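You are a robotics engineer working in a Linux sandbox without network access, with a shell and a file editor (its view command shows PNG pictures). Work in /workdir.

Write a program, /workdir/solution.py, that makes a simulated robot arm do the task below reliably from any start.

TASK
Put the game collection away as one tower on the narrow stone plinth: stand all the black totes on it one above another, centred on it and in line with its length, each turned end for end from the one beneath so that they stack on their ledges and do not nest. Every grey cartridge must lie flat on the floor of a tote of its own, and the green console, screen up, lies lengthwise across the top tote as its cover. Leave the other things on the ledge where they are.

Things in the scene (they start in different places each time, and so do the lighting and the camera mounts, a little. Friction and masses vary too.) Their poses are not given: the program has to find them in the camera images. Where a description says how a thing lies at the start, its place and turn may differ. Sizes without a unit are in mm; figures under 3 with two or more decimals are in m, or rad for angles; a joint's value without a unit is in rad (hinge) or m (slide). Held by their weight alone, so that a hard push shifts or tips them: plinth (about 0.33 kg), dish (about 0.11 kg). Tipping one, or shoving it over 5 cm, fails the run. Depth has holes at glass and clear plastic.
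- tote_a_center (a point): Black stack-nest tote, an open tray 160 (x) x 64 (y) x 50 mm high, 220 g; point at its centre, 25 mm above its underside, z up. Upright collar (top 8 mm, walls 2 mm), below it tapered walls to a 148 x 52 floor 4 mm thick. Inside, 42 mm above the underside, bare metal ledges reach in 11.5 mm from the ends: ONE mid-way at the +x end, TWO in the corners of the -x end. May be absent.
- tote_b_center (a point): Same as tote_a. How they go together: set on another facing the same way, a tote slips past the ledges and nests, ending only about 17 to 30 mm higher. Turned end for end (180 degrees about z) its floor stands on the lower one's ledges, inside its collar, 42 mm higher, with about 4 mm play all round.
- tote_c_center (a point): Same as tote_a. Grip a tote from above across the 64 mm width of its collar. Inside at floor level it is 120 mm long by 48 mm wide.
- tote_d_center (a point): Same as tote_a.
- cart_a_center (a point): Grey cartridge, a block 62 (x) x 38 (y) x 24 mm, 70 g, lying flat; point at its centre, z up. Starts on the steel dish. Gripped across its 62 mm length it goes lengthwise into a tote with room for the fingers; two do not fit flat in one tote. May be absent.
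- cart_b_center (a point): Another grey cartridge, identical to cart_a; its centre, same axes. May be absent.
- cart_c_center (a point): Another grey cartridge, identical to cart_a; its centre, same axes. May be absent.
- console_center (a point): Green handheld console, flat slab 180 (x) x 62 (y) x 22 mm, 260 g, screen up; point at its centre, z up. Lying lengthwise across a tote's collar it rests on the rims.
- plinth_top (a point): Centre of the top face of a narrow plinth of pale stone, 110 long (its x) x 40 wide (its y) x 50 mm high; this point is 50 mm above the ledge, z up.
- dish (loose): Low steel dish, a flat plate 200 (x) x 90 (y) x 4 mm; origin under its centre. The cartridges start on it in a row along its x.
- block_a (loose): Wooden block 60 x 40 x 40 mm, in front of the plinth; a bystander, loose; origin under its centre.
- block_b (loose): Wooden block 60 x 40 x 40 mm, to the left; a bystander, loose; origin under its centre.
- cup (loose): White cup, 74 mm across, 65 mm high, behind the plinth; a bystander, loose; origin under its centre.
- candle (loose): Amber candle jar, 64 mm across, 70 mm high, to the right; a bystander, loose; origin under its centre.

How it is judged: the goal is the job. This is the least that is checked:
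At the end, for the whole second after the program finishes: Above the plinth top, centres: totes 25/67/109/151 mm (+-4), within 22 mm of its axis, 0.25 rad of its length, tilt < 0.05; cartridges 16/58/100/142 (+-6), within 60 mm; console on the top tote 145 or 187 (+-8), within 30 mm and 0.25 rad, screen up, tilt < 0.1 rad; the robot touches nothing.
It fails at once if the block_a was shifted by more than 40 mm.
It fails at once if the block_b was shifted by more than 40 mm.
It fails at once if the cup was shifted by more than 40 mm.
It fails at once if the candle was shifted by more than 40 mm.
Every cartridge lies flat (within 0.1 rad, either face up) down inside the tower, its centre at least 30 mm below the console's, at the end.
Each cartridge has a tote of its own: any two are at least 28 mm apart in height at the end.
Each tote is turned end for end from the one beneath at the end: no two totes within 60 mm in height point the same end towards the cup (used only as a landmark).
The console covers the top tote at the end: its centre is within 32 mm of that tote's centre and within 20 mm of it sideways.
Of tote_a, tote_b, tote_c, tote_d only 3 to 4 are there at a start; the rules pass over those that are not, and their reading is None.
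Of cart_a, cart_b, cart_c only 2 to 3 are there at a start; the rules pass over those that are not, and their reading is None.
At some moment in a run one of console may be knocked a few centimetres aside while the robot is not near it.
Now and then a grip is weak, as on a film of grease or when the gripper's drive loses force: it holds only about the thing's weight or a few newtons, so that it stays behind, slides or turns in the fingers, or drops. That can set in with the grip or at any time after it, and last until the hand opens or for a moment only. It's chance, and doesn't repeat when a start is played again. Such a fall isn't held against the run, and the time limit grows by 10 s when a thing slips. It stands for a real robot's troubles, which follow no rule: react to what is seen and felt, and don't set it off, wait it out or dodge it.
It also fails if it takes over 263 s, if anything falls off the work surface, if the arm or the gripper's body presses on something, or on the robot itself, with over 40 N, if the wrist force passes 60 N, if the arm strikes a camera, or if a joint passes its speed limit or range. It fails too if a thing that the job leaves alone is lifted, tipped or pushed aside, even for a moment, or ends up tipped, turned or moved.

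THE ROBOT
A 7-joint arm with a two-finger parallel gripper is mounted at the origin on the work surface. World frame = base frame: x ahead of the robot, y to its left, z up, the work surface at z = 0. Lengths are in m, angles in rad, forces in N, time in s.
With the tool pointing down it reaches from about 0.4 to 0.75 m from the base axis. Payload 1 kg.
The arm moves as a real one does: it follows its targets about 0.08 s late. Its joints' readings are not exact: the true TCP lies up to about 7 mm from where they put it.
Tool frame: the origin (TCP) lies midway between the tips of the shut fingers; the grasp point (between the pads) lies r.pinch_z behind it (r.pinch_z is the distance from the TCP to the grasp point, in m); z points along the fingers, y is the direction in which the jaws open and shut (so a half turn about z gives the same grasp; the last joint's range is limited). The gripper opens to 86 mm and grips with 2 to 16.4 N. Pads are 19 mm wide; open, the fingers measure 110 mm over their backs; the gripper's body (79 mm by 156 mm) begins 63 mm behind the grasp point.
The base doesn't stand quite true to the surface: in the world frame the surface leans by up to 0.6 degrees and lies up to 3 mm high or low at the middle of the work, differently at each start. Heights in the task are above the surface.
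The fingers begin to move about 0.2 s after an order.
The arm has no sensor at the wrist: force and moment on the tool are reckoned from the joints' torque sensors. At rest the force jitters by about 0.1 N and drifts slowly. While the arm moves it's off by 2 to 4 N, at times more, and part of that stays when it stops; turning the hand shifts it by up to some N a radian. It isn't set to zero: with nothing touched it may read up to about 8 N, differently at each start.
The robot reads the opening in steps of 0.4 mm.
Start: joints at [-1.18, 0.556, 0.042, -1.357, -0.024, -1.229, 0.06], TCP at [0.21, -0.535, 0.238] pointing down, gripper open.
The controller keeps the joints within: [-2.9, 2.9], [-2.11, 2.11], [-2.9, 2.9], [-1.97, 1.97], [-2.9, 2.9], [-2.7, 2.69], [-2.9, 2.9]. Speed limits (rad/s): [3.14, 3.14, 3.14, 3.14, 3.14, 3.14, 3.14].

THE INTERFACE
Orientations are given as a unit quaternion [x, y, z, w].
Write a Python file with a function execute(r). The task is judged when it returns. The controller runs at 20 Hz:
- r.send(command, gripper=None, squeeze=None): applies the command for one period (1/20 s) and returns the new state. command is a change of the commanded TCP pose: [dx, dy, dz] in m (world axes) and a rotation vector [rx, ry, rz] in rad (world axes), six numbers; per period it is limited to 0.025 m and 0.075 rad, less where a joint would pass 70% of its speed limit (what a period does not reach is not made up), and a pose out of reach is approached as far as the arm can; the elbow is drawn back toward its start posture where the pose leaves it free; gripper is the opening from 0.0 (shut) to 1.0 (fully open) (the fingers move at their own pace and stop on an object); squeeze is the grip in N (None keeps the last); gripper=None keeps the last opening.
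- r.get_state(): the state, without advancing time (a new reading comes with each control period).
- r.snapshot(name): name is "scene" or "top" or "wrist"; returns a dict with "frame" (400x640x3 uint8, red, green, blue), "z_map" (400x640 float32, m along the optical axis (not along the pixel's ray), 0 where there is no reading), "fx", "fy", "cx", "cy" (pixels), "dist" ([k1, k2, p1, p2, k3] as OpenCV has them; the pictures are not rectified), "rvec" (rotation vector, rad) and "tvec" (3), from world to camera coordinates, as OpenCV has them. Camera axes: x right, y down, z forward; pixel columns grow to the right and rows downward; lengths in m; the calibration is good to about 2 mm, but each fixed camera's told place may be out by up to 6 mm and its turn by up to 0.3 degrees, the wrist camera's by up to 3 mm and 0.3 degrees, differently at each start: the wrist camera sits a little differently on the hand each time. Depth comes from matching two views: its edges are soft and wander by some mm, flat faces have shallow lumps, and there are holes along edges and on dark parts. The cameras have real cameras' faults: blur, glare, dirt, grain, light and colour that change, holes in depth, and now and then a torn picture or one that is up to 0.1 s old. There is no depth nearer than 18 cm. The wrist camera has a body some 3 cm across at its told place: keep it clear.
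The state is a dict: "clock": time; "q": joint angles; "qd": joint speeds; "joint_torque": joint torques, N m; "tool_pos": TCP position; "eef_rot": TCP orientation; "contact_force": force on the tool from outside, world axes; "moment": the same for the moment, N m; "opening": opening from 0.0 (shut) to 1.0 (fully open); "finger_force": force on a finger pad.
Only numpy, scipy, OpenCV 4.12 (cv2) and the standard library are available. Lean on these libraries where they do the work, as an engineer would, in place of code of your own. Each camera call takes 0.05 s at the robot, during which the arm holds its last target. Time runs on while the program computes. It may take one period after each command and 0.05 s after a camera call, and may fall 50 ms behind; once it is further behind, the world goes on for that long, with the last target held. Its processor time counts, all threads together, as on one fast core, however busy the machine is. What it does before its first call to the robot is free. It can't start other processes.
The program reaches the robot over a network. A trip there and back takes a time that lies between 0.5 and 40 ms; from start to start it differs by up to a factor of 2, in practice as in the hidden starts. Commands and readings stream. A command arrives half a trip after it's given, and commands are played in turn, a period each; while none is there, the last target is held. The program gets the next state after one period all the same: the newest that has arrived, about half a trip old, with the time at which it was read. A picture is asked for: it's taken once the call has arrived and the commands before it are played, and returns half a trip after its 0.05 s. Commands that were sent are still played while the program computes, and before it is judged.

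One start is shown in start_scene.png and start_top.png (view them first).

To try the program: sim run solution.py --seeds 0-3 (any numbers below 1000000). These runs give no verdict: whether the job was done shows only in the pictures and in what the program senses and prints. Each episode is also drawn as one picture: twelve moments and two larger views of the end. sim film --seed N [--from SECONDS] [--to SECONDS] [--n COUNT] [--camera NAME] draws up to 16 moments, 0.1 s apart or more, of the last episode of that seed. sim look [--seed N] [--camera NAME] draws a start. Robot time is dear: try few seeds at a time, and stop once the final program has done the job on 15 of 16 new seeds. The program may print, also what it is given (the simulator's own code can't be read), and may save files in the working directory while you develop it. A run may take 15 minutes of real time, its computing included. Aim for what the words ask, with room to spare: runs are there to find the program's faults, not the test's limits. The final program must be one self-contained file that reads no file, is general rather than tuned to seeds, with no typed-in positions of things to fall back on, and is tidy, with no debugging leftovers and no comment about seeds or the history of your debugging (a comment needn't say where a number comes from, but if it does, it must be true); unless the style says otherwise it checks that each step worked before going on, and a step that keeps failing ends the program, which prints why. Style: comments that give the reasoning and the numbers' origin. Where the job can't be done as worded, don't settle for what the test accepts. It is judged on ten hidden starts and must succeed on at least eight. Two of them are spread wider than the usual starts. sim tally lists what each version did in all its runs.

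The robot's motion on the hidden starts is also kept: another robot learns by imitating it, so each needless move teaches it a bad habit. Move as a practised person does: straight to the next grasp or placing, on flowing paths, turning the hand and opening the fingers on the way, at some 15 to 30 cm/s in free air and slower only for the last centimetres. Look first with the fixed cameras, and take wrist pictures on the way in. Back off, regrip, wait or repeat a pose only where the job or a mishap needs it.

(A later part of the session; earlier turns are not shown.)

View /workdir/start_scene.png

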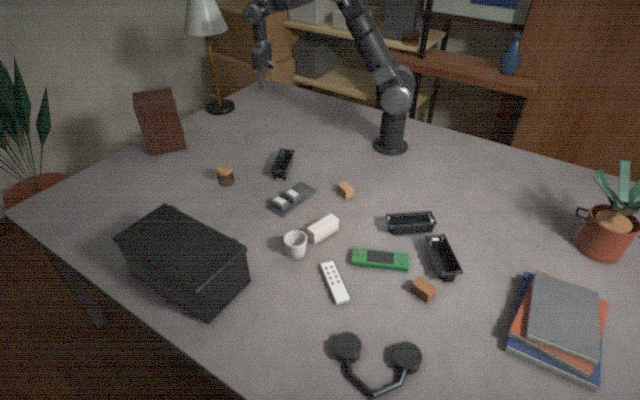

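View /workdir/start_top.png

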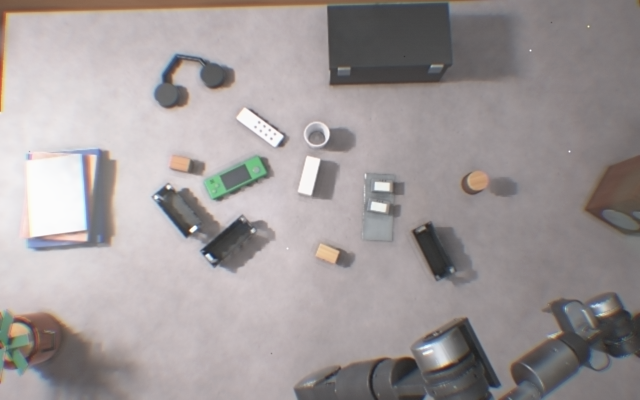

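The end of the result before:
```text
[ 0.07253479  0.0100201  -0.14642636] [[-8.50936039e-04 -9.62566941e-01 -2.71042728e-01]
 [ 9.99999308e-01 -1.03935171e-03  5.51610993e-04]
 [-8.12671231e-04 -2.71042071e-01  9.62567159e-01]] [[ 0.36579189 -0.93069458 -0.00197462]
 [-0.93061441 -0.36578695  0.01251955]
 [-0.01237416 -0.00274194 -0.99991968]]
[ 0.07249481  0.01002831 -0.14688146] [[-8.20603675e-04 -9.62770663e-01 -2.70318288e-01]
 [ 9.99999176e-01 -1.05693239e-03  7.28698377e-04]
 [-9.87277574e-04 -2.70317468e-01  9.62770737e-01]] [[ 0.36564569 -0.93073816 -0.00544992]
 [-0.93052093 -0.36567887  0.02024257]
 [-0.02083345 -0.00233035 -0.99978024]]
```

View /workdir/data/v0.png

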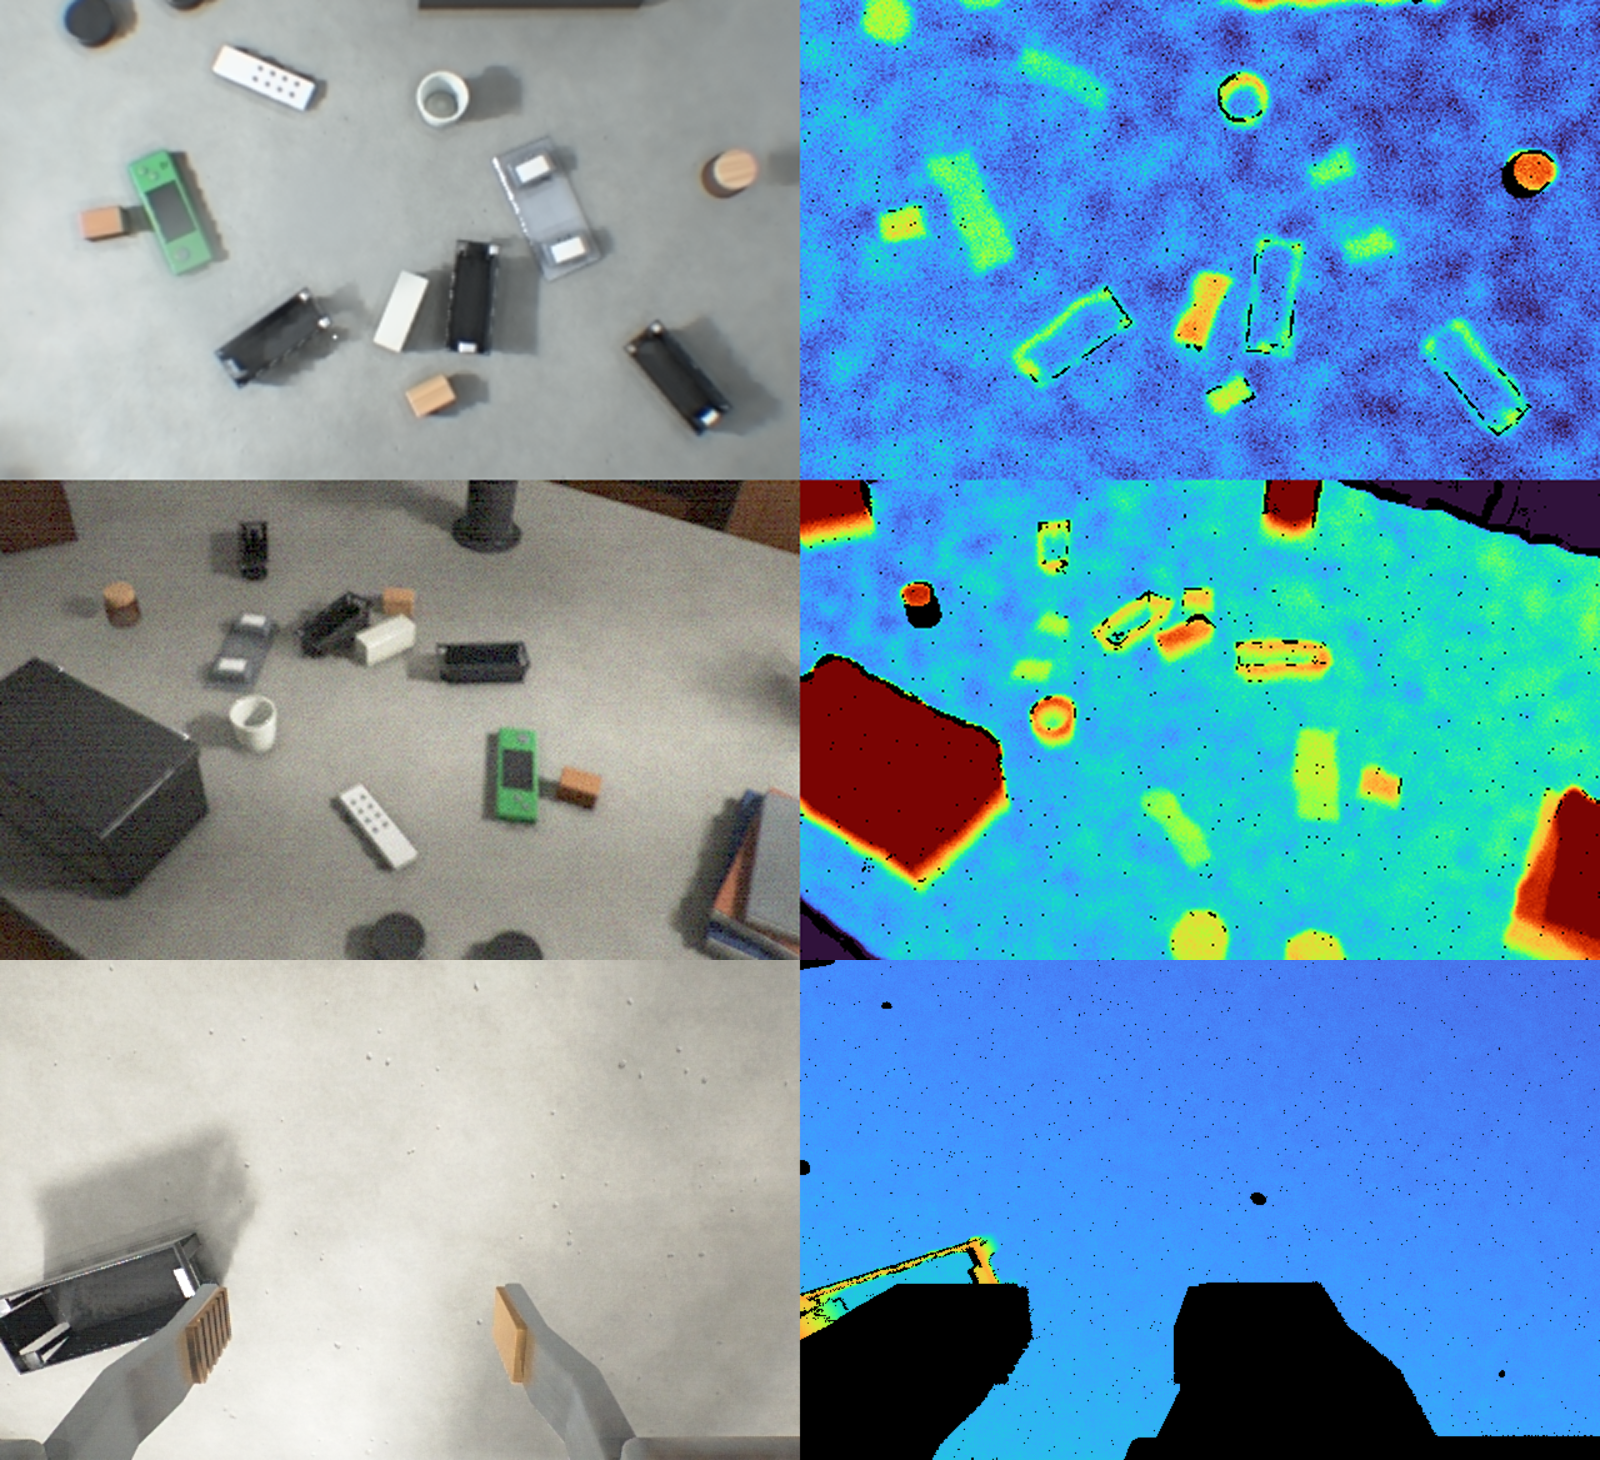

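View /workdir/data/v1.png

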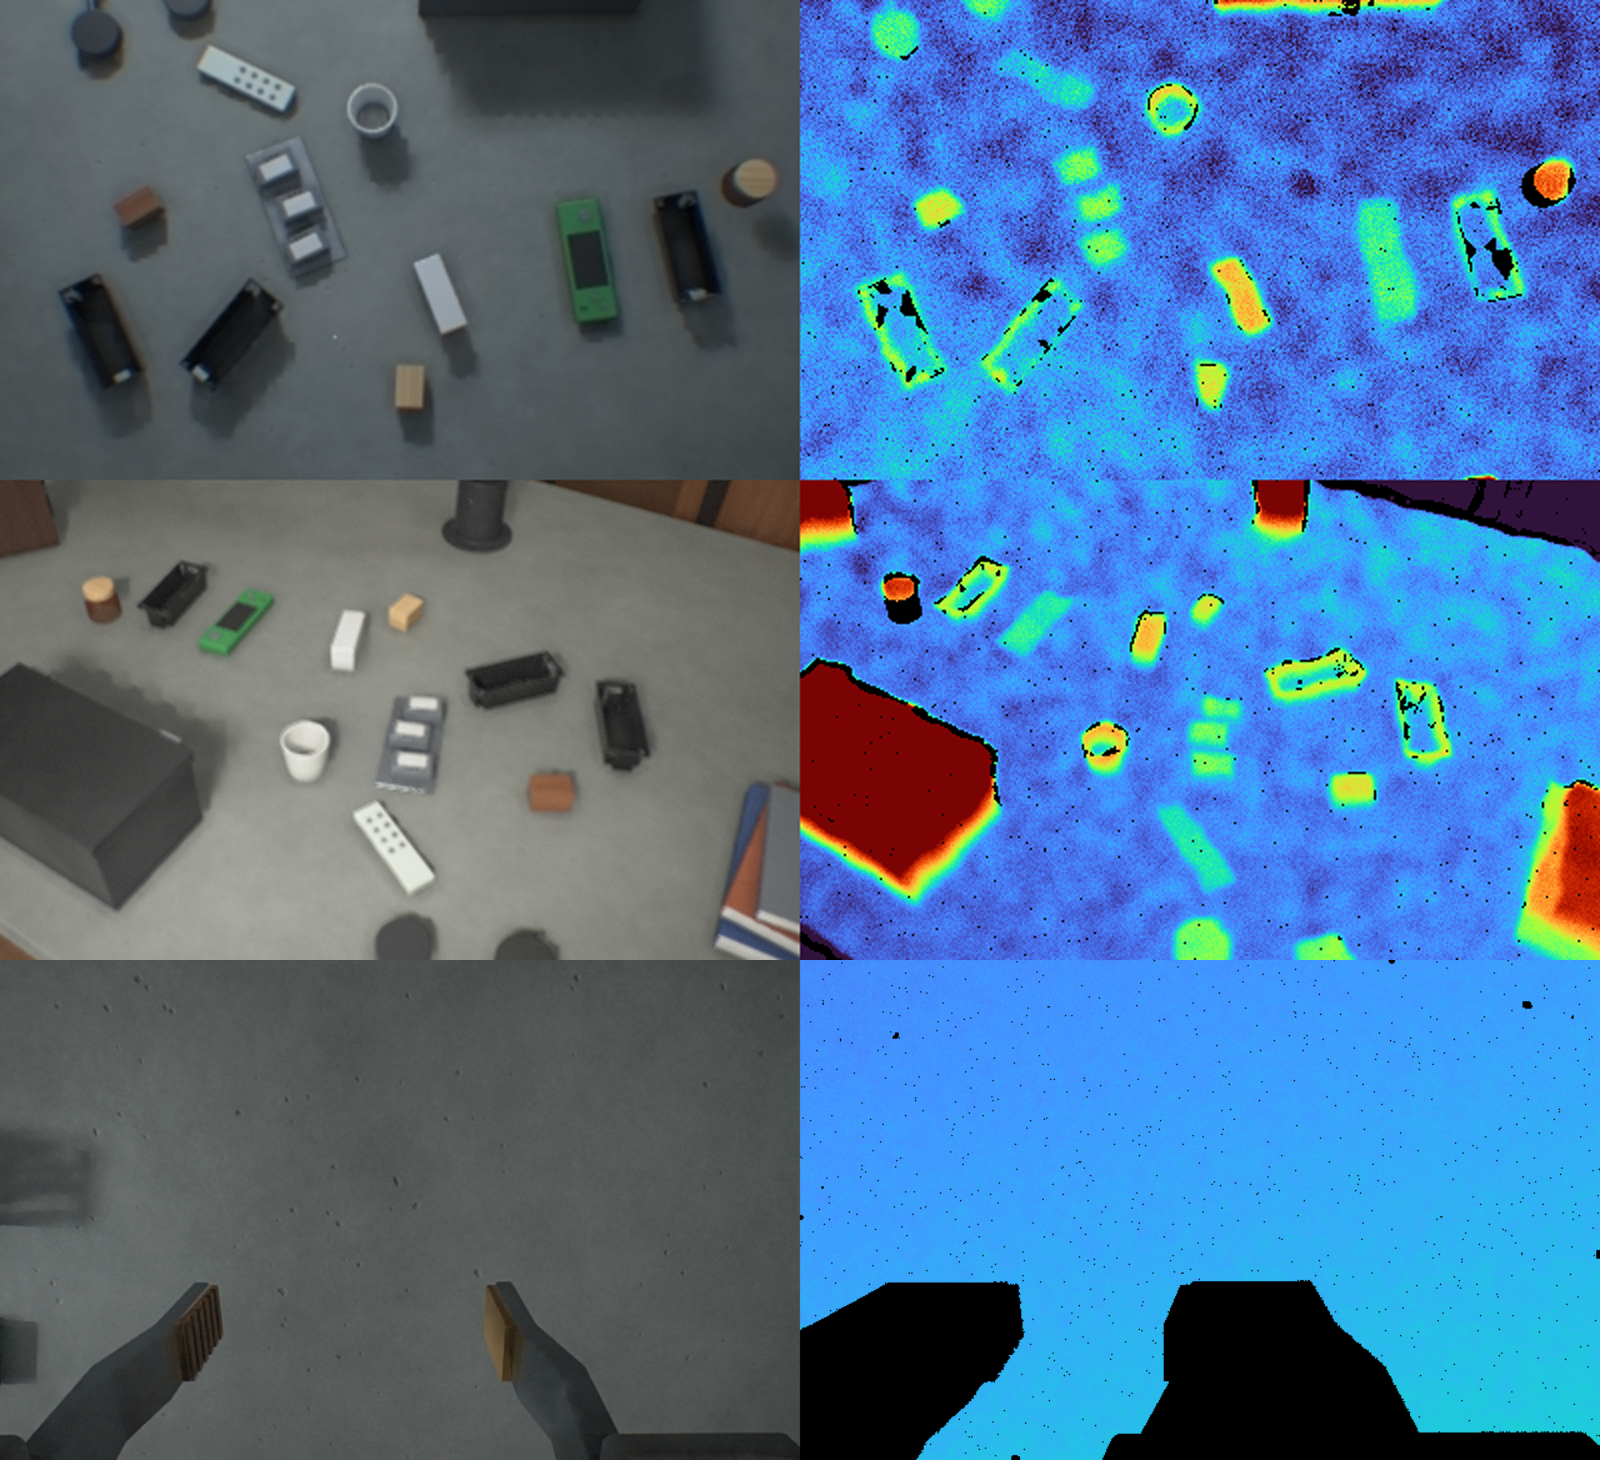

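```bash
cd /workdir; for s in $(seq 4 27); do sim look --seed $s --camera top >/dev/null; done; ls pics | head -40; python3 - <<'E'
import cv2,numpy as np
ims=[cv2.imread(f'/workdir/pics/look_{i}.png')[70:340,110:560] for i in range(3,27)]
for k in range(2):
    cv2.imwrite(f'/workdir/data/m{k}.png',np.vstack([np.hstack(ims[k*12+i*3:k*12+i*3+3]) for i in range(4)]))
E
```

View /workdir/data/m0.png

View /workdir/data/m1.png

```text
look_1.png
look_10.png
look_11.png
look_12.png
look_13.png
look_14.png
look_15.png
look_16.png
look_17.png
look_18.png
look_19.png
look_2.png
look_20.png
look_21.png
look_22.png
look_23.png
look_24.png
look_25.png
look_26.png
look_3.png
look_4.png
look_5.png
look_6.png
look_7.png
look_8.png
look_9.png
```

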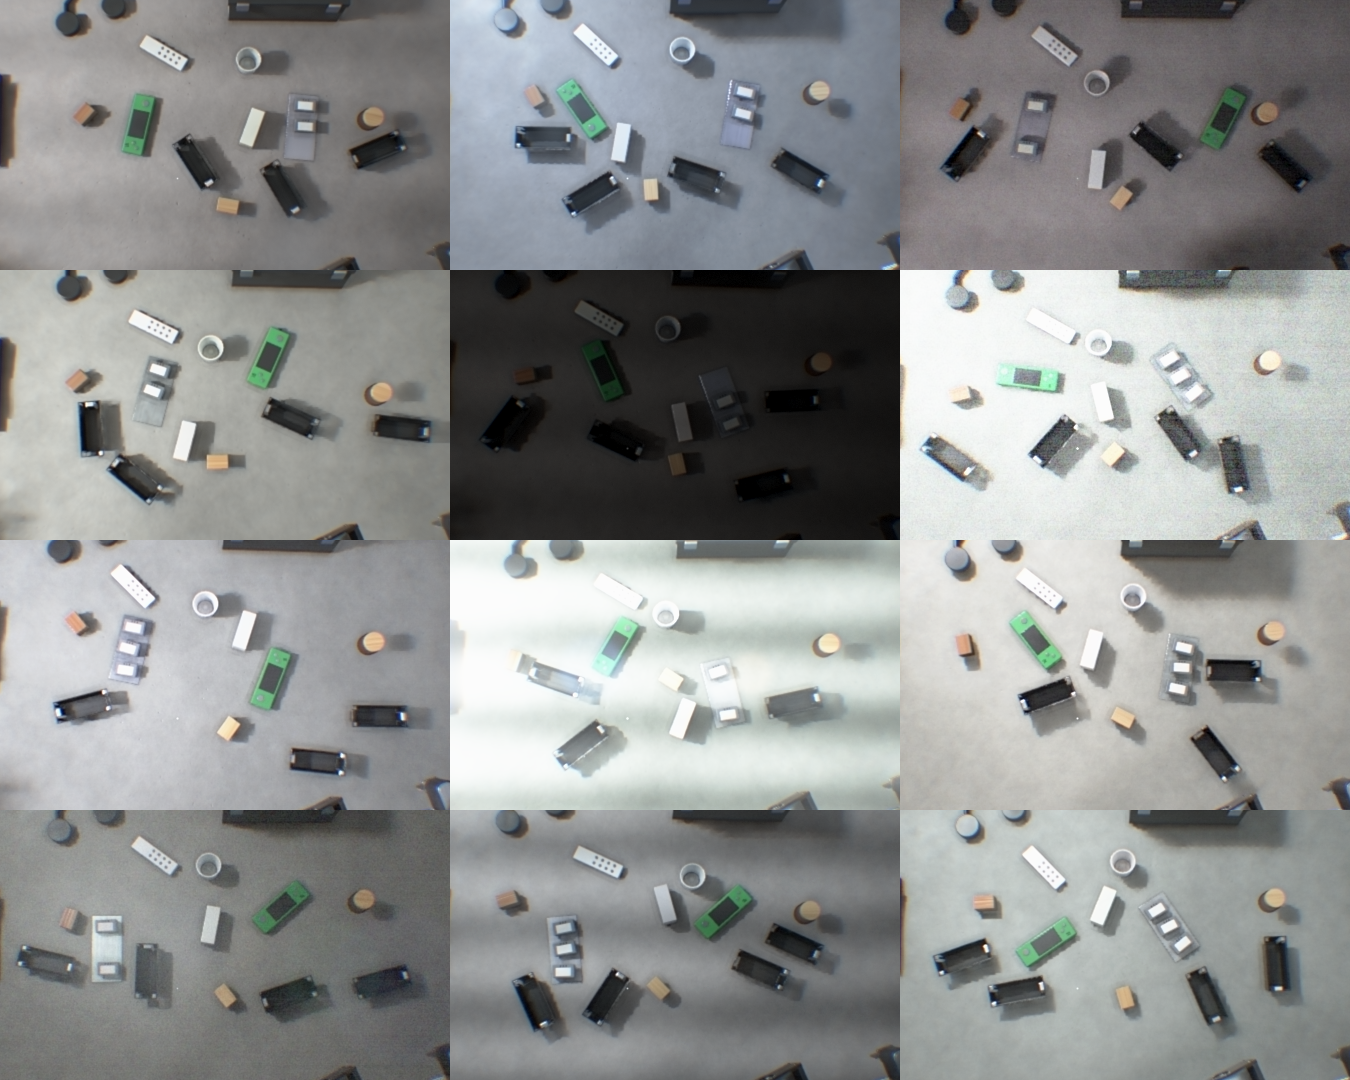

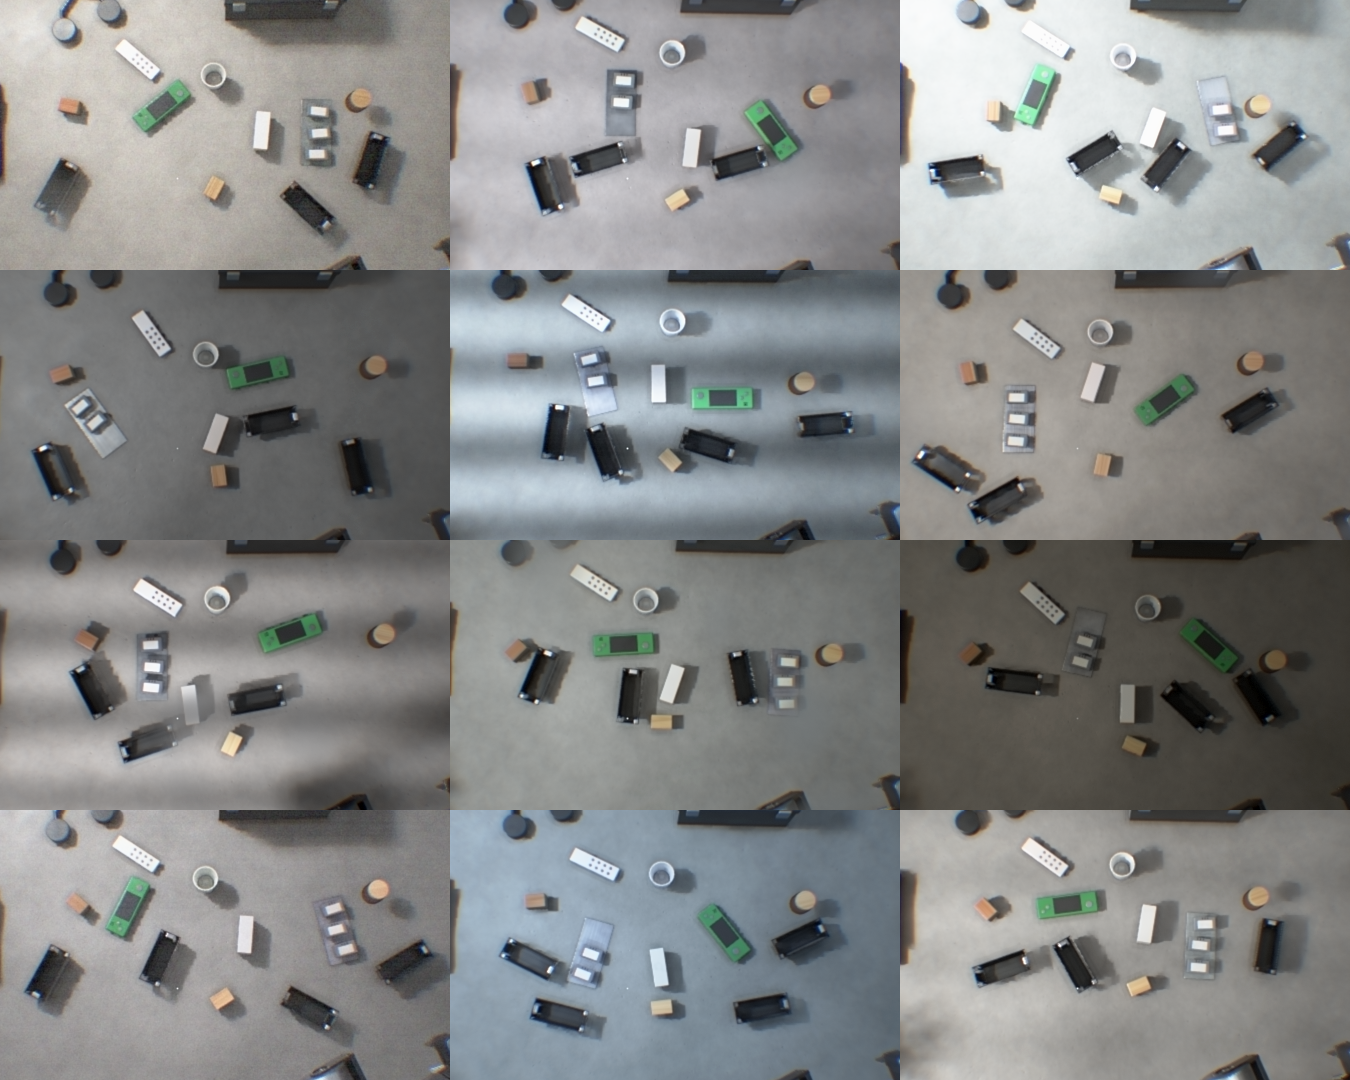

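```bash
cd /workdir; cat > dev/probe.py <<'E'
import numpy as np, pickle, os
def execute(r):
    s=r.get_state()
    out={'s':s}
    for n,k in [('top',4),('scene',3),('wrist',1)]:
        out[n]=[r.snapshot(n) for i in range(k)]
    nm='%08x'%(hash(tuple(np.round(out['top'][0]['tvec'],6)))&0xffffffff)
    print(nm)
    pickle.dump(out,open(f'/workdir/data/h{nm}.pkl','wb'))
E
for s in 5 6 8 9 11 13 14 16 17 18 20 22 23 24; do n=$(sim run dev/probe.py --seeds $s | grep -A1 printed | tail -1 | tr -d ' '); mv data/h$n.pkl data/p$s.pkl; done; ls data
python3 - <<'E'
import sys; sys.path.insert(0,'dev')
from v import *
ims=[]
for i in (8,9,11,13,16,22):
    o=pickle.load(open(f'data/p{i}.pkl','rb'))
    d=o['top'][0]; e=dict(d); Z=np.array([x['z_map'] for x in o['top']]); e['z_map']=Z.sum(0)/np.maximum((Z>0).sum(0),1)
    print(i,[x['frame'].mean().round(1) for x in o['top']], np.std((Z[0]-Z[1])[(Z[0]>0)&(Z[1]>0)]))
    ims.append(np.hstack([d['frame'][80:320,120:540,::-1],hm(d)[80:320,120:540],hm(e)[80:320,120:540],o['scene'][0]['frame'][110:350,140:540,::-1]]))
cv2.imwrite('data/v.png',np.vstack(ims))
E
```

View /workdir/data/v.png

```text
m0.png
m1.png
p0.pkl
p1.pkl
p11.pkl
p13.pkl
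p14.pkl
p16.pkl
p17.pkl
p18.pkl
p20.pkl
p22.pkl
p23.pkl
p24.pkl
p5.pkl
p6.pkl
p8.pkl
p9.pkl
v0.png
v1.png
8 [np.float64(24.8), np.float64(24.5), np.float64(25.1), np.float64(24.6)] 0.006492073
9 [np.float64(198.0), np.float64(198.1), np.float64(198.1), np.float64(198.0)] 0.0070598954
11 [np.float64(206.1), np.float64(203.0), np.float64(203.7), np.float64(204.8)] 0.0067917644
13 [np.float64(105.5), np.float64(105.6), np.float64(105.5), np.float64(105.6)] 0.006784368
16 [np.float64(143.8), np.float64(143.9), np.float64(143.8), np.float64(143.9)] 0.007425762
22 [np.float64(118.8), np.float64(117.4), np.float64(116.8), np.float64(116.4)] 0.006541369
```

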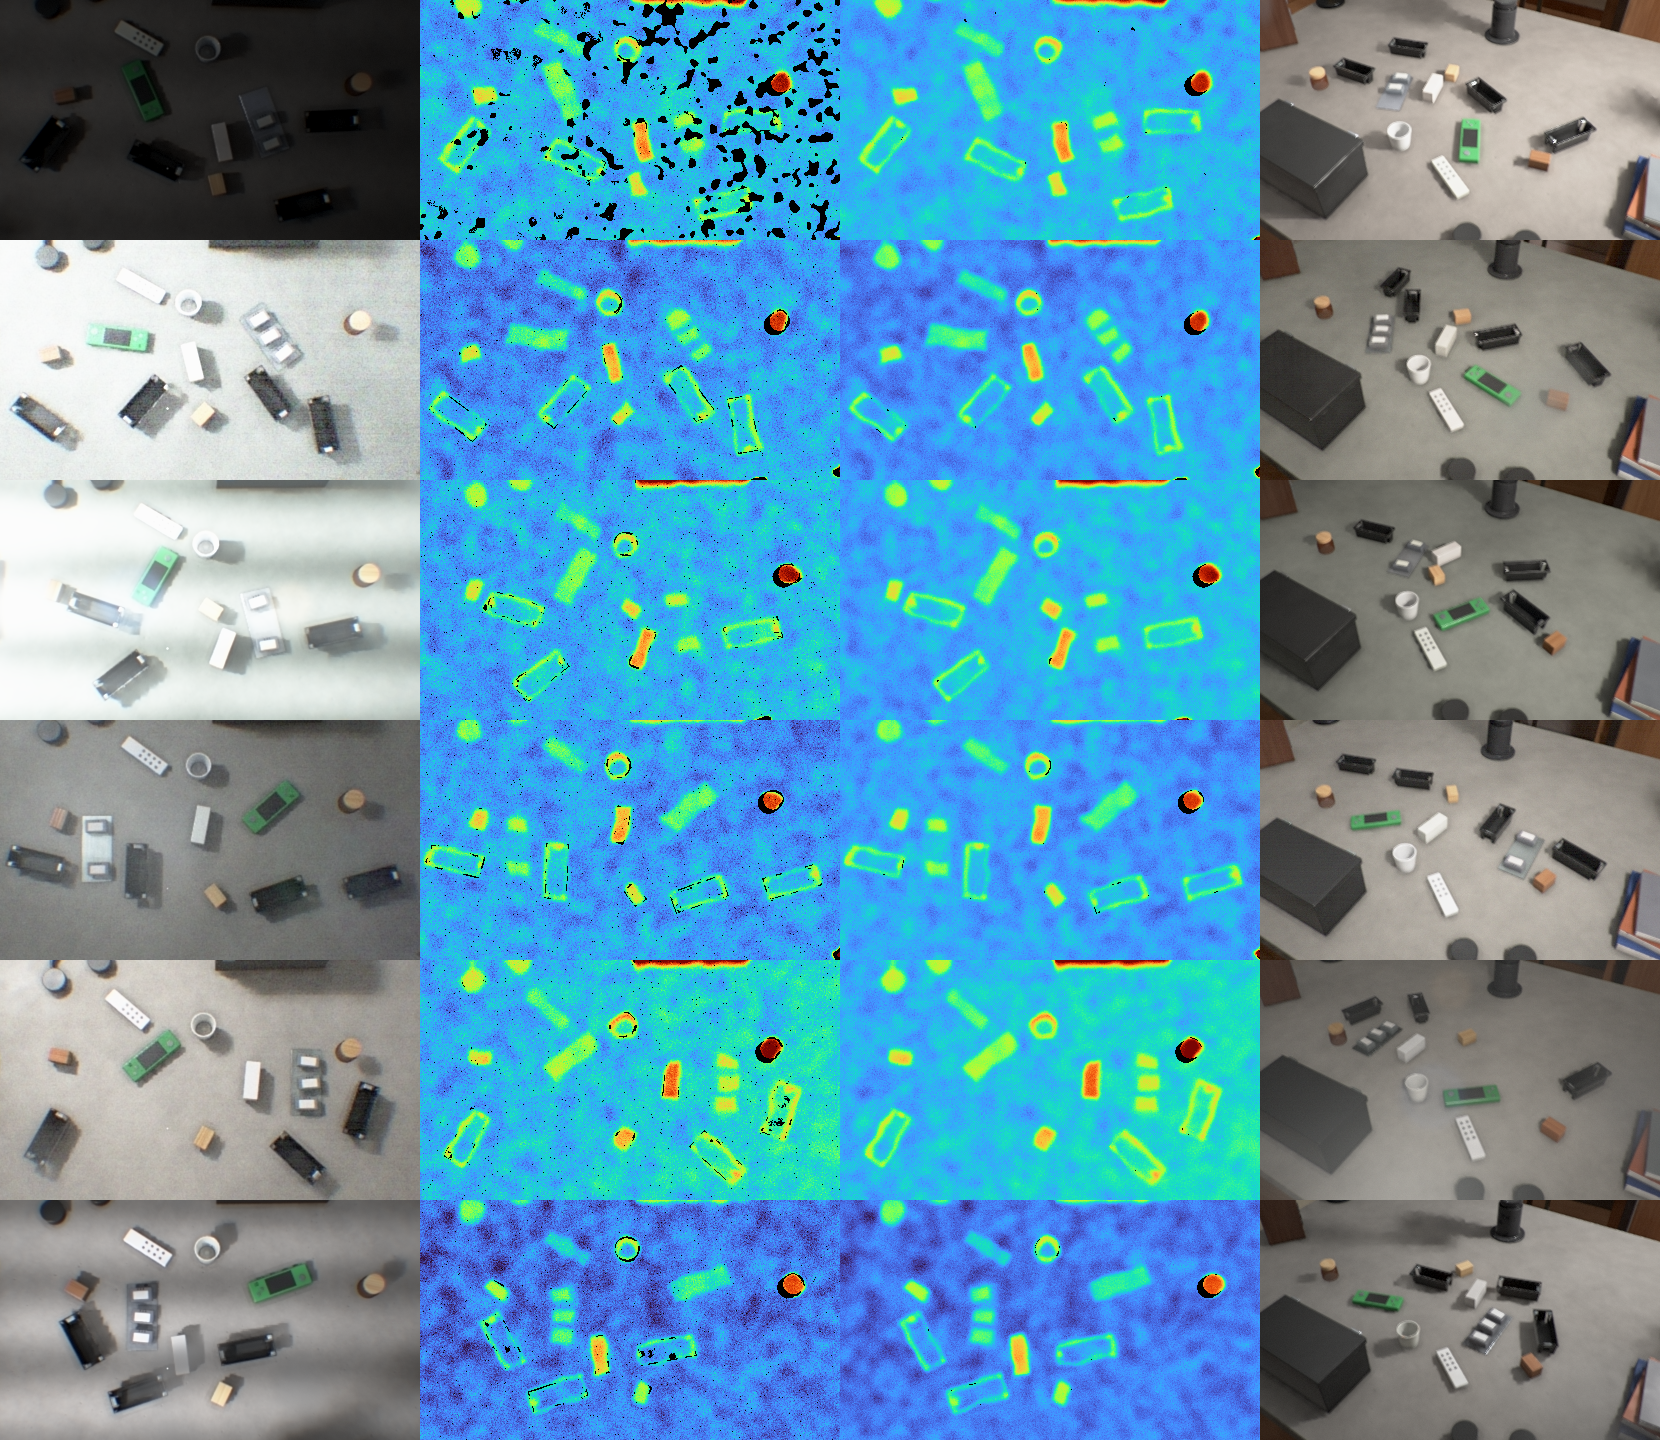

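```bash
cd /workdir; cat > dev/co.py <<'E'
import numpy as np, cv2
from scipy.spatial.transform import Rotation as Rot
class View:
    _rays={}
    def __init__(s,shots):
        d=shots[0]
        s.K=np.array([[d['fx'],0,d['cx']],[0,d['fy'],d['cy']],[0,0,1.]]); s.dist=np.array(d['dist'],float)
        s.R=Rot.from_rotvec(np.ravel(d['rvec'])).as_matrix(); s.eye=-s.R.T@np.ravel(d['tvec'])
        s.rgb=np.mean([x['frame'] for x in shots],0,dtype=np.float32)
        Z=np.array([x['z_map'] for x in shots]); s.z=(Z.sum(0)/np.maximum((Z>0).sum(0),1)).astype(np.float32)
    def project(s,P):
        c=(P-s.eye)@s.R.T; x=c[...,0]/c[...,2]; y=c[...,1]/c[...,2]; k1,k2,p1,p2,k3=s.dist; r2=x*x+y*y
        g=1+r2*(k1+r2*(k2+r2*k3))
        return np.stack([(x*g+2*p1*x*y+p2*(r2+2*x*x))*s.K[0,0]+s.K[0,2],(y*g+p1*(r2+2*y*y)+2*p2*x*y)*s.K[1,1]+s.K[1,2]],-1)
    def rays(s):
        k=s.K[0,0]
        if k not in s._rays:
            uv=np.stack(np.meshgrid(np.arange(640),np.arange(400)),-1).reshape(-1,1,2).astype(np.float32)
            s._rays[k]=np.dstack([cv2.undistortPoints(uv,s.K,s.dist).reshape(400,640,2),np.ones((400,640),np.float32)])
        return s._rays[k]
    def cloud(s): return (s.rays()*s.z[...,None])@s.R.astype(np.float32)+s.eye.astype(np.float32)
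    def sample(s,img,P):
        uv=s.project(P).astype(np.float32); return cv2.remap(img,uv,None,cv2.INTER_LINEAR,borderMode=cv2.BORDER_REPLICATE)
CELL=.004
GX,GY=np.meshgrid(np.arange(.12,.88,CELL),np.arange(-.72,.72,CELL),indexing='ij')
def heights(v):
    P=v.cloud(); ok=v.z>0
    Q=P[::4,::4][ok[::4,::4]]; Q=Q[(Q[:,0]>.2)&(Q[:,0]<.85)&(abs(Q[:,1])<.6)&(abs(Q[:,2])<.05)].astype(float)
    A=np.c_[Q[:,:2],np.ones(len(Q))]; c=np.array([0,0,np.median(Q[:,2])])
    for t in (.015,.01,.006,.006):
        m=abs(A@c-Q[:,2])<t; c=np.linalg.lstsq(A[m],Q[m,2],rcond=None)[0]
    H=(P[...,2]-P[...,0]*c[0]-P[...,1]*c[1]-c[2]).astype(np.float32)
    H[~ok]=0
    fill=cv2.GaussianBlur(H,(0,0),1.5)/np.maximum(cv2.GaussianBlur(ok.astype(np.float32),(0,0),1.5),1e-3)
    return np.where(ok,H,fill),c
def templ(kind,a):
    L,W,h={'tote':(.16,.064,.03),'plinth':(.11,.04,.05),'cart':(.062,.038,.026),'console':(.18,.062,.022)}[kind]
    n=int((np.hypot(L,W)/2+.016)/CELL); g=np.arange(-n,n+1)*CELL; X,Y=np.meshgrid(g,g,indexing='ij')
    u=X*np.cos(a)+Y*np.sin(a); w=-X*np.sin(a)+Y*np.cos(a)
    d=np.maximum(abs(u)-L/2,abs(w)-W/2)
    if kind=='tote': T=.024*np.exp(-((d+.004)/.007)**2)+.005*(d<-.004)
    else: T=h/(1+np.exp(d/.002))
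    return T.astype(np.float32),(d<.012).astype(np.float32)
def match(Hm,kind,N=36):
    best=np.full(Hm.shape,9.,np.float32); ang=np.zeros(Hm.shape,np.float32)
    for a in np.arange(N)*np.pi/N:
        T,Wt=templ(kind,a); e=(Wt*T*T).sum()
        s=(cv2.filter2D(Hm*Hm,-1,Wt)-2*cv2.filter2D(Hm,-1,Wt*T))/e+1
        m=s<best; best[m]=s[m]; ang[m]=a
    out=[]
    for _ in range(7):
        i=np.unravel_index(best.argmin(),best.shape); out.append((GX[i],GY[i],ang[i],best[i]))
        best[np.hypot(GX-GX[i],GY-GY[i])<(.035 if kind=='cart' else .055)]=9
    return out
if __name__=='__main__':
    import pickle,glob,time
    for i in [0,1,5,6,8,9,11,13,14,16,17,18,20,22,23,24]:
        o=pickle.load(open(f'data/p{i}.pkl','rb')); t=time.time(); v=View(o['top']); H,c=heights(v)
        G=np.dstack([GX,GY,GX*c[0]+GY*c[1]+c[2]+.035]); Hm=np.clip(v.sample(H,G),-.01,.08); C=v.sample(v.rgb,G)
        print(i,c.round(4))
        for k in ('tote','plinth','cart','console'):
            out=match(Hm,k); s=''
            for x,y,a,sc in out[:6]:
                ii=int(round((x-.12)/CELL)),int(round((y+.72)/CELL)); col=C[ii[0]-3:ii[0]+4,ii[1]-3:ii[1]+4].mean((0,1)); col/=np.median(C[::5,::5],axis=(0,1))
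                s+=f' ({x:.2f},{y:.2f}) {sc:.2f}'+(f' h{Hm[ii[0]-2:ii[0]+3,ii[1]-2:ii[1]+3].mean()*1e3:.0f} rb{col[0]/col[2]:.2f}' if k=='cart' else '')
            print('  ',k,s)
    print(time.time()-t)
E
python3 dev/co.py
```

```text
0 [-0.0003  0.0065 -0.0039]
   tote  (0.50,-0.08) 0.19 (0.38,-0.37) 0.28 (0.44,0.20) 0.33 (0.55,-0.10) 0.54 (0.42,-0.34) 0.54 (0.62,-0.20) 0.60
   plinth  (0.48,0.02) 0.06 (0.59,0.34) 0.28 (0.49,0.72) 0.30 (0.64,0.36) 0.34 (0.59,0.46) 0.38 (0.83,0.23) 0.39
   cart  (0.68,-0.18) 0.08 h28 rb0.99 (0.56,-0.23) 0.15 h28 rb0.99 (0.84,0.26) 0.16 h22 rb1.01 (0.35,-0.02) 0.19 h37 rb1.53 (0.81,0.19) 0.20 h17 rb0.99 (0.40,0.27) 0.21 h31 rb0.85
   console  (0.62,0.35) 0.05 (0.82,0.23) 0.35 (0.62,-0.20) 0.36 (0.67,0.38) 0.38 (0.38,-0.38) 0.40 (0.57,0.33) 0.41
1 [-0.0104  0.0047  0.0006]
   tote  (0.44,0.47) 0.21 (0.56,-0.38) 0.25 (0.44,0.28) 0.26 (0.39,0.44) 0.55 (0.86,0.26) 0.59 (0.50,-0.40) 0.60
   plinth  (0.49,-0.02) 0.06 (0.51,0.72) 0.28 (0.68,0.72) 0.30 (0.53,-0.24) 0.32 (0.59,0.18) 0.34 (0.66,0.20) 0.37
   cart  (0.63,0.19) 0.08 h30 rb1.01 (0.68,0.22) 0.09 h28 rb0.99 (0.56,0.18) 0.13 h30 rb1.00 (0.88,0.49) 0.15 h29 rb0.81 (0.80,0.22) 0.18 h19 rb1.00 (0.84,0.30) 0.21 h16 rb1.00
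   console  (0.54,-0.24) 0.04 (0.62,0.20) 0.21 (0.48,-0.24) 0.32 (0.82,0.26) 0.35 (0.44,0.48) 0.38 (0.68,0.22) 0.40
5 [-0.0014  0.0096 -0.0107]
   tote  (0.38,0.22) 0.18 (0.55,0.36) 0.24 (0.43,-0.08) 0.25 (0.44,-0.38) 0.37 (0.47,-0.34) 0.57 (0.36,0.28) 0.57
   plinth  (0.53,0.14) 0.03 (0.61,0.23) 0.34 (0.49,0.72) 0.36 (0.66,0.28) 0.37 (0.44,-0.42) 0.40 (0.72,0.72) 0.40
   cart  (0.62,-0.22) 0.06 h26 rb1.05 (0.68,-0.23) 0.09 h26 rb1.04 (0.80,0.18) 0.17 h18 rb1.08 (0.69,0.30) 0.17 h23 rb0.84 (0.40,-0.44) 0.20 h32 rb0.90 (0.88,0.26) 0.20 h19 rb1.14
   console  (0.64,0.26) 0.04 (0.83,0.21) 0.32 (0.45,-0.39) 0.35 (0.56,0.36) 0.35 (0.58,0.28) 0.39 (0.68,0.29) 0.41
6 [-0.0062 -0.0029  0.0137]
   tote  (0.53,-0.12) 0.27 (0.50,0.43) 0.29 (0.48,-0.49) 0.32 (0.49,-0.16) 0.49 (0.52,-0.45) 0.59 (0.55,0.40) 0.65
   plinth  (0.46,0.05) 0.05 (0.71,0.72) 0.31 (0.64,-0.33) 0.34 (0.59,-0.30) 0.36 (0.48,0.72) 0.37 (0.65,0.46) 0.38
   cart  (0.65,0.23) 0.08 h27 rb0.98 (0.52,0.26) 0.18 h30 rb0.98 (0.68,-0.35) 0.21 h23 rb0.80 (0.84,0.19) 0.21 h19 rb0.94 (0.88,0.47) 0.22 h24 rb1.02 (0.56,-0.28) 0.24 h18 rb0.79
   console  (0.62,-0.32) 0.06 (0.54,-0.12) 0.33 (0.58,0.24) 0.37 (0.84,0.18) 0.40 (0.57,-0.29) 0.40 (0.66,-0.34) 0.40
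8 [-0.0042 -0.0006  0.0061]
   tote  (0.45,0.14) 0.16 (0.34,-0.29) 0.22 (0.49,0.46) 0.26 (0.58,-0.38) 0.30 (0.48,0.19) 0.54 (0.32,-0.24) 0.58
   plinth  (0.51,-0.05) 0.05 (0.49,0.72) 0.31 (0.68,0.20) 0.33 (0.71,0.72) 0.38 (0.63,0.18) 0.38 (0.64,0.40) 0.41
   cart  (0.50,-0.20) 0.10 h25 rb0.94 (0.58,-0.18) 0.14 h28 rb0.92 (0.60,0.15) 0.19 h19 rb0.69 (0.39,-0.04) 0.20 h36 rb1.60 (0.35,-0.36) 0.21 h25 rb0.87 (0.58,-0.44) 0.22 h27 rb0.81
   console  (0.66,0.18) 0.05 (0.56,-0.18) 0.35 (0.71,0.20) 0.36 (0.81,0.21) 0.37 (0.50,0.48) 0.39 (0.34,-0.29) 0.40
9 [-0.0069 -0.0045  0.0031]
   tote  (0.39,-0.33) 0.21 (0.43,0.50) 0.25 (0.47,0.19) 0.28 (0.48,-0.17) 0.28 (0.33,-0.33) 0.53 (0.44,-0.32) 0.57
   plinth  (0.58,0.05) 0.04 (0.65,0.24) 0.28 (0.49,0.72) 0.31 (0.66,0.30) 0.33 (0.68,-0.16) 0.35 (0.61,0.47) 0.39
   cart  (0.60,-0.22) 0.05 h26 rb0.99 (0.65,-0.18) 0.09 h26 rb1.01 (0.83,0.23) 0.16 h20 rb1.01 (0.79,0.15) 0.17 h21 rb1.01 (0.70,-0.15) 0.23 h30 rb1.00 (0.42,-0.21) 0.23 h28 rb0.95
   console  (0.66,0.27) 0.06 (0.65,-0.18) 0.18 (0.81,0.19) 0.28 (0.48,-0.18) 0.30 (0.70,-0.15) 0.37 (0.43,0.50) 0.39
11 [ 0.0008 -0.0049  0.0032]
   tote  (0.47,-0.34) 0.18 (0.35,0.27) 0.22 (0.54,0.35) 0.33 (0.29,0.28) 0.54 (0.46,-0.29) 0.56 (0.49,0.33) 0.56
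   plinth  (0.42,-0.02) 0.06 (0.67,0.16) 0.31 (0.62,0.19) 0.35 (0.48,0.72) 0.36 (0.58,0.45) 0.38 (0.59,0.72) 0.39
   cart  (0.57,-0.12) 0.07 h30 rb1.00 (0.44,-0.16) 0.08 h25 rb1.01 (0.88,0.47) 0.12 h31 rb0.93 (0.56,0.42) 0.17 h32 rb0.97 (0.80,0.16) 0.18 h23 rb1.01 (0.48,-0.41) 0.19 h30 rb0.93
   console  (0.64,0.17) 0.04 (0.70,0.15) 0.34 (0.47,-0.34) 0.36 (0.82,0.18) 0.37 (0.36,0.27) 0.37 (0.55,0.35) 0.39
13 [-0.0024  0.0027  0.0021]
   tote  (0.52,0.52) 0.20 (0.41,-0.20) 0.21 (0.44,-0.47) 0.25 (0.48,0.22) 0.27 (0.50,0.46) 0.54 (0.86,0.18) 0.54
   plinth  (0.62,0.03) 0.04 (0.50,0.72) 0.31 (0.69,-0.20) 0.35 (0.66,-0.16) 0.37 (0.69,0.70) 0.39 (0.84,0.20) 0.39
   cart  (0.62,0.34) 0.08 h31 rb0.95 (0.49,0.34) 0.10 h24 rb0.96 (0.46,-0.54) 0.13 h33 rb0.81 (0.53,0.59) 0.20 h26 rb0.78 (0.80,0.16) 0.21 h19 rb0.95 (0.41,-0.01) 0.21 h39 rb1.39
   console  (0.67,-0.18) 0.06 (0.84,0.20) 0.25 (0.70,-0.22) 0.27 (0.56,0.34) 0.32 (0.44,-0.47) 0.40 (0.52,0.52) 0.40
14 [ 0.0049 -0.005   0.0051]
   tote  (0.47,-0.26) 0.21 (0.38,0.18) 0.28 (0.37,0.38) 0.28 (0.55,-0.36) 0.33 (0.52,-0.28) 0.47 (0.32,0.36) 0.57
   plinth  (0.66,0.01) 0.03 (0.48,0.72) 0.26 (0.62,-0.14) 0.30 (0.55,0.31) 0.35 (0.66,-0.18) 0.35 (0.40,0.02) 0.38
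   cart  (0.45,0.30) 0.07 h26 rb0.96 (0.58,0.30) 0.09 h30 rb0.96 (0.88,0.48) 0.14 h27 rb0.85 (0.52,0.30) 0.20 h29 rb0.96 (0.77,0.18) 0.21 h19 rb0.96 (0.69,-0.21) 0.21 h19 rb0.83
   console  (0.64,-0.16) 0.05 (0.52,0.30) 0.21 (0.56,-0.37) 0.31 (0.78,0.20) 0.31 (0.60,-0.12) 0.37 (0.68,-0.20) 0.37
16 [-0.0028 -0.0086  0.0093]
   tote  (0.42,0.48) 0.26 (0.48,-0.43) 0.26 (0.35,-0.24) 0.29 (0.86,0.26) 0.51 (0.43,-0.41) 0.52 (0.84,0.20) 0.59
   plinth  (0.58,-0.12) 0.06 (0.64,0.20) 0.29 (0.68,0.16) 0.33 (0.48,0.72) 0.35 (0.66,0.44) 0.37 (0.72,0.72) 0.38
   cart  (0.50,-0.27) 0.06 h26 rb0.95 (0.63,-0.28) 0.07 h27 rb0.93 (0.56,-0.28) 0.08 h27 rb0.94 (0.77,0.22) 0.17 h18 rb0.93 (0.30,-0.29) 0.18 h31 rb0.84 (0.83,0.28) 0.22 h17 rb0.93
   console  (0.66,0.18) 0.05 (0.56,-0.28) 0.20 (0.80,0.24) 0.37 (0.35,-0.25) 0.40 (0.62,0.22) 0.40 (0.62,-0.28) 0.40
17 [-0.0018  0.0095 -0.0031]
   tote  (0.47,-0.18) 0.18 (0.47,0.22) 0.21 (0.39,0.38) 0.26 (0.49,0.17) 0.51 (0.49,-0.24) 0.55 (0.37,0.32) 0.58
   plinth  (0.51,-0.04) 0.04 (0.54,-0.29) 0.31 (0.59,-0.26) 0.35 (0.68,0.70) 0.36 (0.48,0.72) 0.36 (0.66,0.44) 0.39
   cart  (0.64,0.16) 0.07 h26 rb0.99 (0.71,0.16) 0.07 h27 rb1.00 (0.88,0.48) 0.14 h33 rb0.96 (0.82,0.20) 0.19 h17 rb1.00 (0.88,0.29) 0.20 h23 rb1.02 (0.62,-0.24) 0.23 h22 rb0.83
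   console  (0.56,-0.28) 0.05 (0.85,0.24) 0.26 (0.65,0.16) 0.36 (0.38,0.40) 0.38 (0.61,-0.24) 0.39 (0.52,-0.31) 0.41
18 [ 0.0077  0.0049 -0.0079]
   tote  (0.46,-0.12) 0.25 (0.48,0.09) 0.26 (0.52,-0.46) 0.29 (0.42,0.48) 0.32 (0.51,0.14) 0.55 (0.48,-0.41) 0.55
   plinth  (0.56,-0.08) 0.03 (0.48,0.72) 0.25 (0.68,0.27) 0.30 (0.59,-0.29) 0.33 (0.71,0.72) 0.38 (0.63,0.29) 0.40
   cart  (0.62,-0.28) 0.08 h28 rb1.02 (0.36,0.04) 0.11 h35 rb1.32 (0.56,-0.29) 0.16 h31 rb1.01 (0.56,-0.51) 0.16 h27 rb0.62 (0.80,0.21) 0.19 h18 rb1.03 (0.41,0.56) 0.19 h34 rb0.75
   console  (0.66,0.27) 0.13 (0.84,0.25) 0.29 (0.62,-0.28) 0.30 (0.43,0.49) 0.40 (0.48,0.09) 0.41 (0.52,-0.46) 0.42
20 [ 0.0043 -0.0104 -0.0036]
   tote  (0.43,-0.13) 0.18 (0.41,0.17) 0.26 (0.49,-0.48) 0.28 (0.46,0.31) 0.29 (0.36,0.15) 0.54 (0.41,-0.18) 0.56
   plinth  (0.61,0.01) 0.05 (0.48,0.72) 0.30 (0.56,-0.21) 0.33 (0.81,0.21) 0.36 (0.57,-0.15) 0.36 (0.68,0.42) 0.37
   cart  (0.62,0.20) 0.08 h22 rb1.06 (0.68,0.22) 0.08 h27 rb1.02 (0.57,-0.11) 0.17 h20 rb0.83 (0.80,0.20) 0.19 h20 rb1.05 (0.38,-0.02) 0.19 h36 rb1.43 (0.83,0.23) 0.22 h21 rb1.06
   console  (0.56,-0.18) 0.05 (0.83,0.24) 0.29 (0.56,-0.24) 0.30 (0.62,0.20) 0.31 (0.40,0.18) 0.36 (0.56,-0.12) 0.38
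22 [-0.003  -0.0012 -0.0033]
   tote  (0.51,0.38) 0.23 (0.48,-0.09) 0.24 (0.36,0.22) 0.29 (0.46,0.35) 0.51 (0.88,0.21) 0.57 (0.56,0.41) 0.61
   plinth  (0.47,0.10) 0.05 (0.49,0.72) 0.26 (0.66,0.40) 0.33 (0.67,-0.17) 0.34 (0.62,0.20) 0.36 (0.55,0.20) 0.36
   cart  (0.58,0.20) 0.07 h27 rb0.95 (0.52,0.21) 0.10 h27 rb0.94 (0.65,0.21) 0.10 h30 rb0.96 (0.36,-0.02) 0.18 h36 rb1.31 (0.70,-0.26) 0.20 h21 rb0.82 (0.34,0.29) 0.20 h28 rb0.76
   console  (0.68,-0.20) 0.05 (0.58,0.21) 0.18 (0.70,-0.25) 0.37 (0.49,-0.09) 0.38 (0.51,0.38) 0.42 (0.79,0.20) 0.43
23 [ 0.0032 -0.0056  0.003 ]
   tote  (0.48,0.11) 0.26 (0.53,0.38) 0.28 (0.53,-0.22) 0.31 (0.48,-0.23) 0.52 (0.42,0.11) 0.57 (0.47,0.36) 0.59
   plinth  (0.52,-0.01) 0.07 (0.49,0.72) 0.30 (0.64,0.12) 0.32 (0.50,-0.35) 0.36 (0.60,0.46) 0.38 (0.72,0.72) 0.38
   cart  (0.46,-0.35) 0.07 h29 rb0.99 (0.53,-0.34) 0.11 h31 rb1.01 (0.58,-0.35) 0.12 h19 rb0.99 (0.40,0.02) 0.13 h35 rb1.52 (0.80,0.19) 0.16 h20 rb1.03 (0.84,0.26) 0.21 h18 rb1.02
   console  (0.63,0.13) 0.07 (0.52,-0.35) 0.23 (0.54,-0.23) 0.34 (0.53,0.39) 0.39 (0.82,0.23) 0.40 (0.58,0.10) 0.40
24 [ 0.0051  0.011  -0.0078]
   tote  (0.47,-0.17) 0.24 (0.53,0.33) 0.32 (0.50,-0.37) 0.33 (0.52,0.27) 0.54 (0.51,-0.13) 0.56 (0.55,-0.34) 0.57
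   plinth  (0.47,0.00) 0.05 (0.51,0.72) 0.29 (0.68,0.72) 0.30 (0.66,-0.21) 0.30 (0.63,-0.26) 0.31 (0.62,0.14) 0.33
   cart  (0.59,0.14) 0.10 h30 rb0.94 (0.88,0.48) 0.11 h32 rb0.95 (0.65,0.13) 0.17 h28 rb0.94 (0.79,0.29) 0.19 h17 rb0.92 (0.69,-0.18) 0.21 h25 rb0.76 (0.60,-0.29) 0.22 h26 rb0.77
   console  (0.65,-0.24) 0.04 (0.61,-0.28) 0.28 (0.64,0.14) 0.32 (0.57,-0.32) 0.39 (0.77,0.27) 0.40 (0.51,-0.39) 0.40
1.1001851558685303
```

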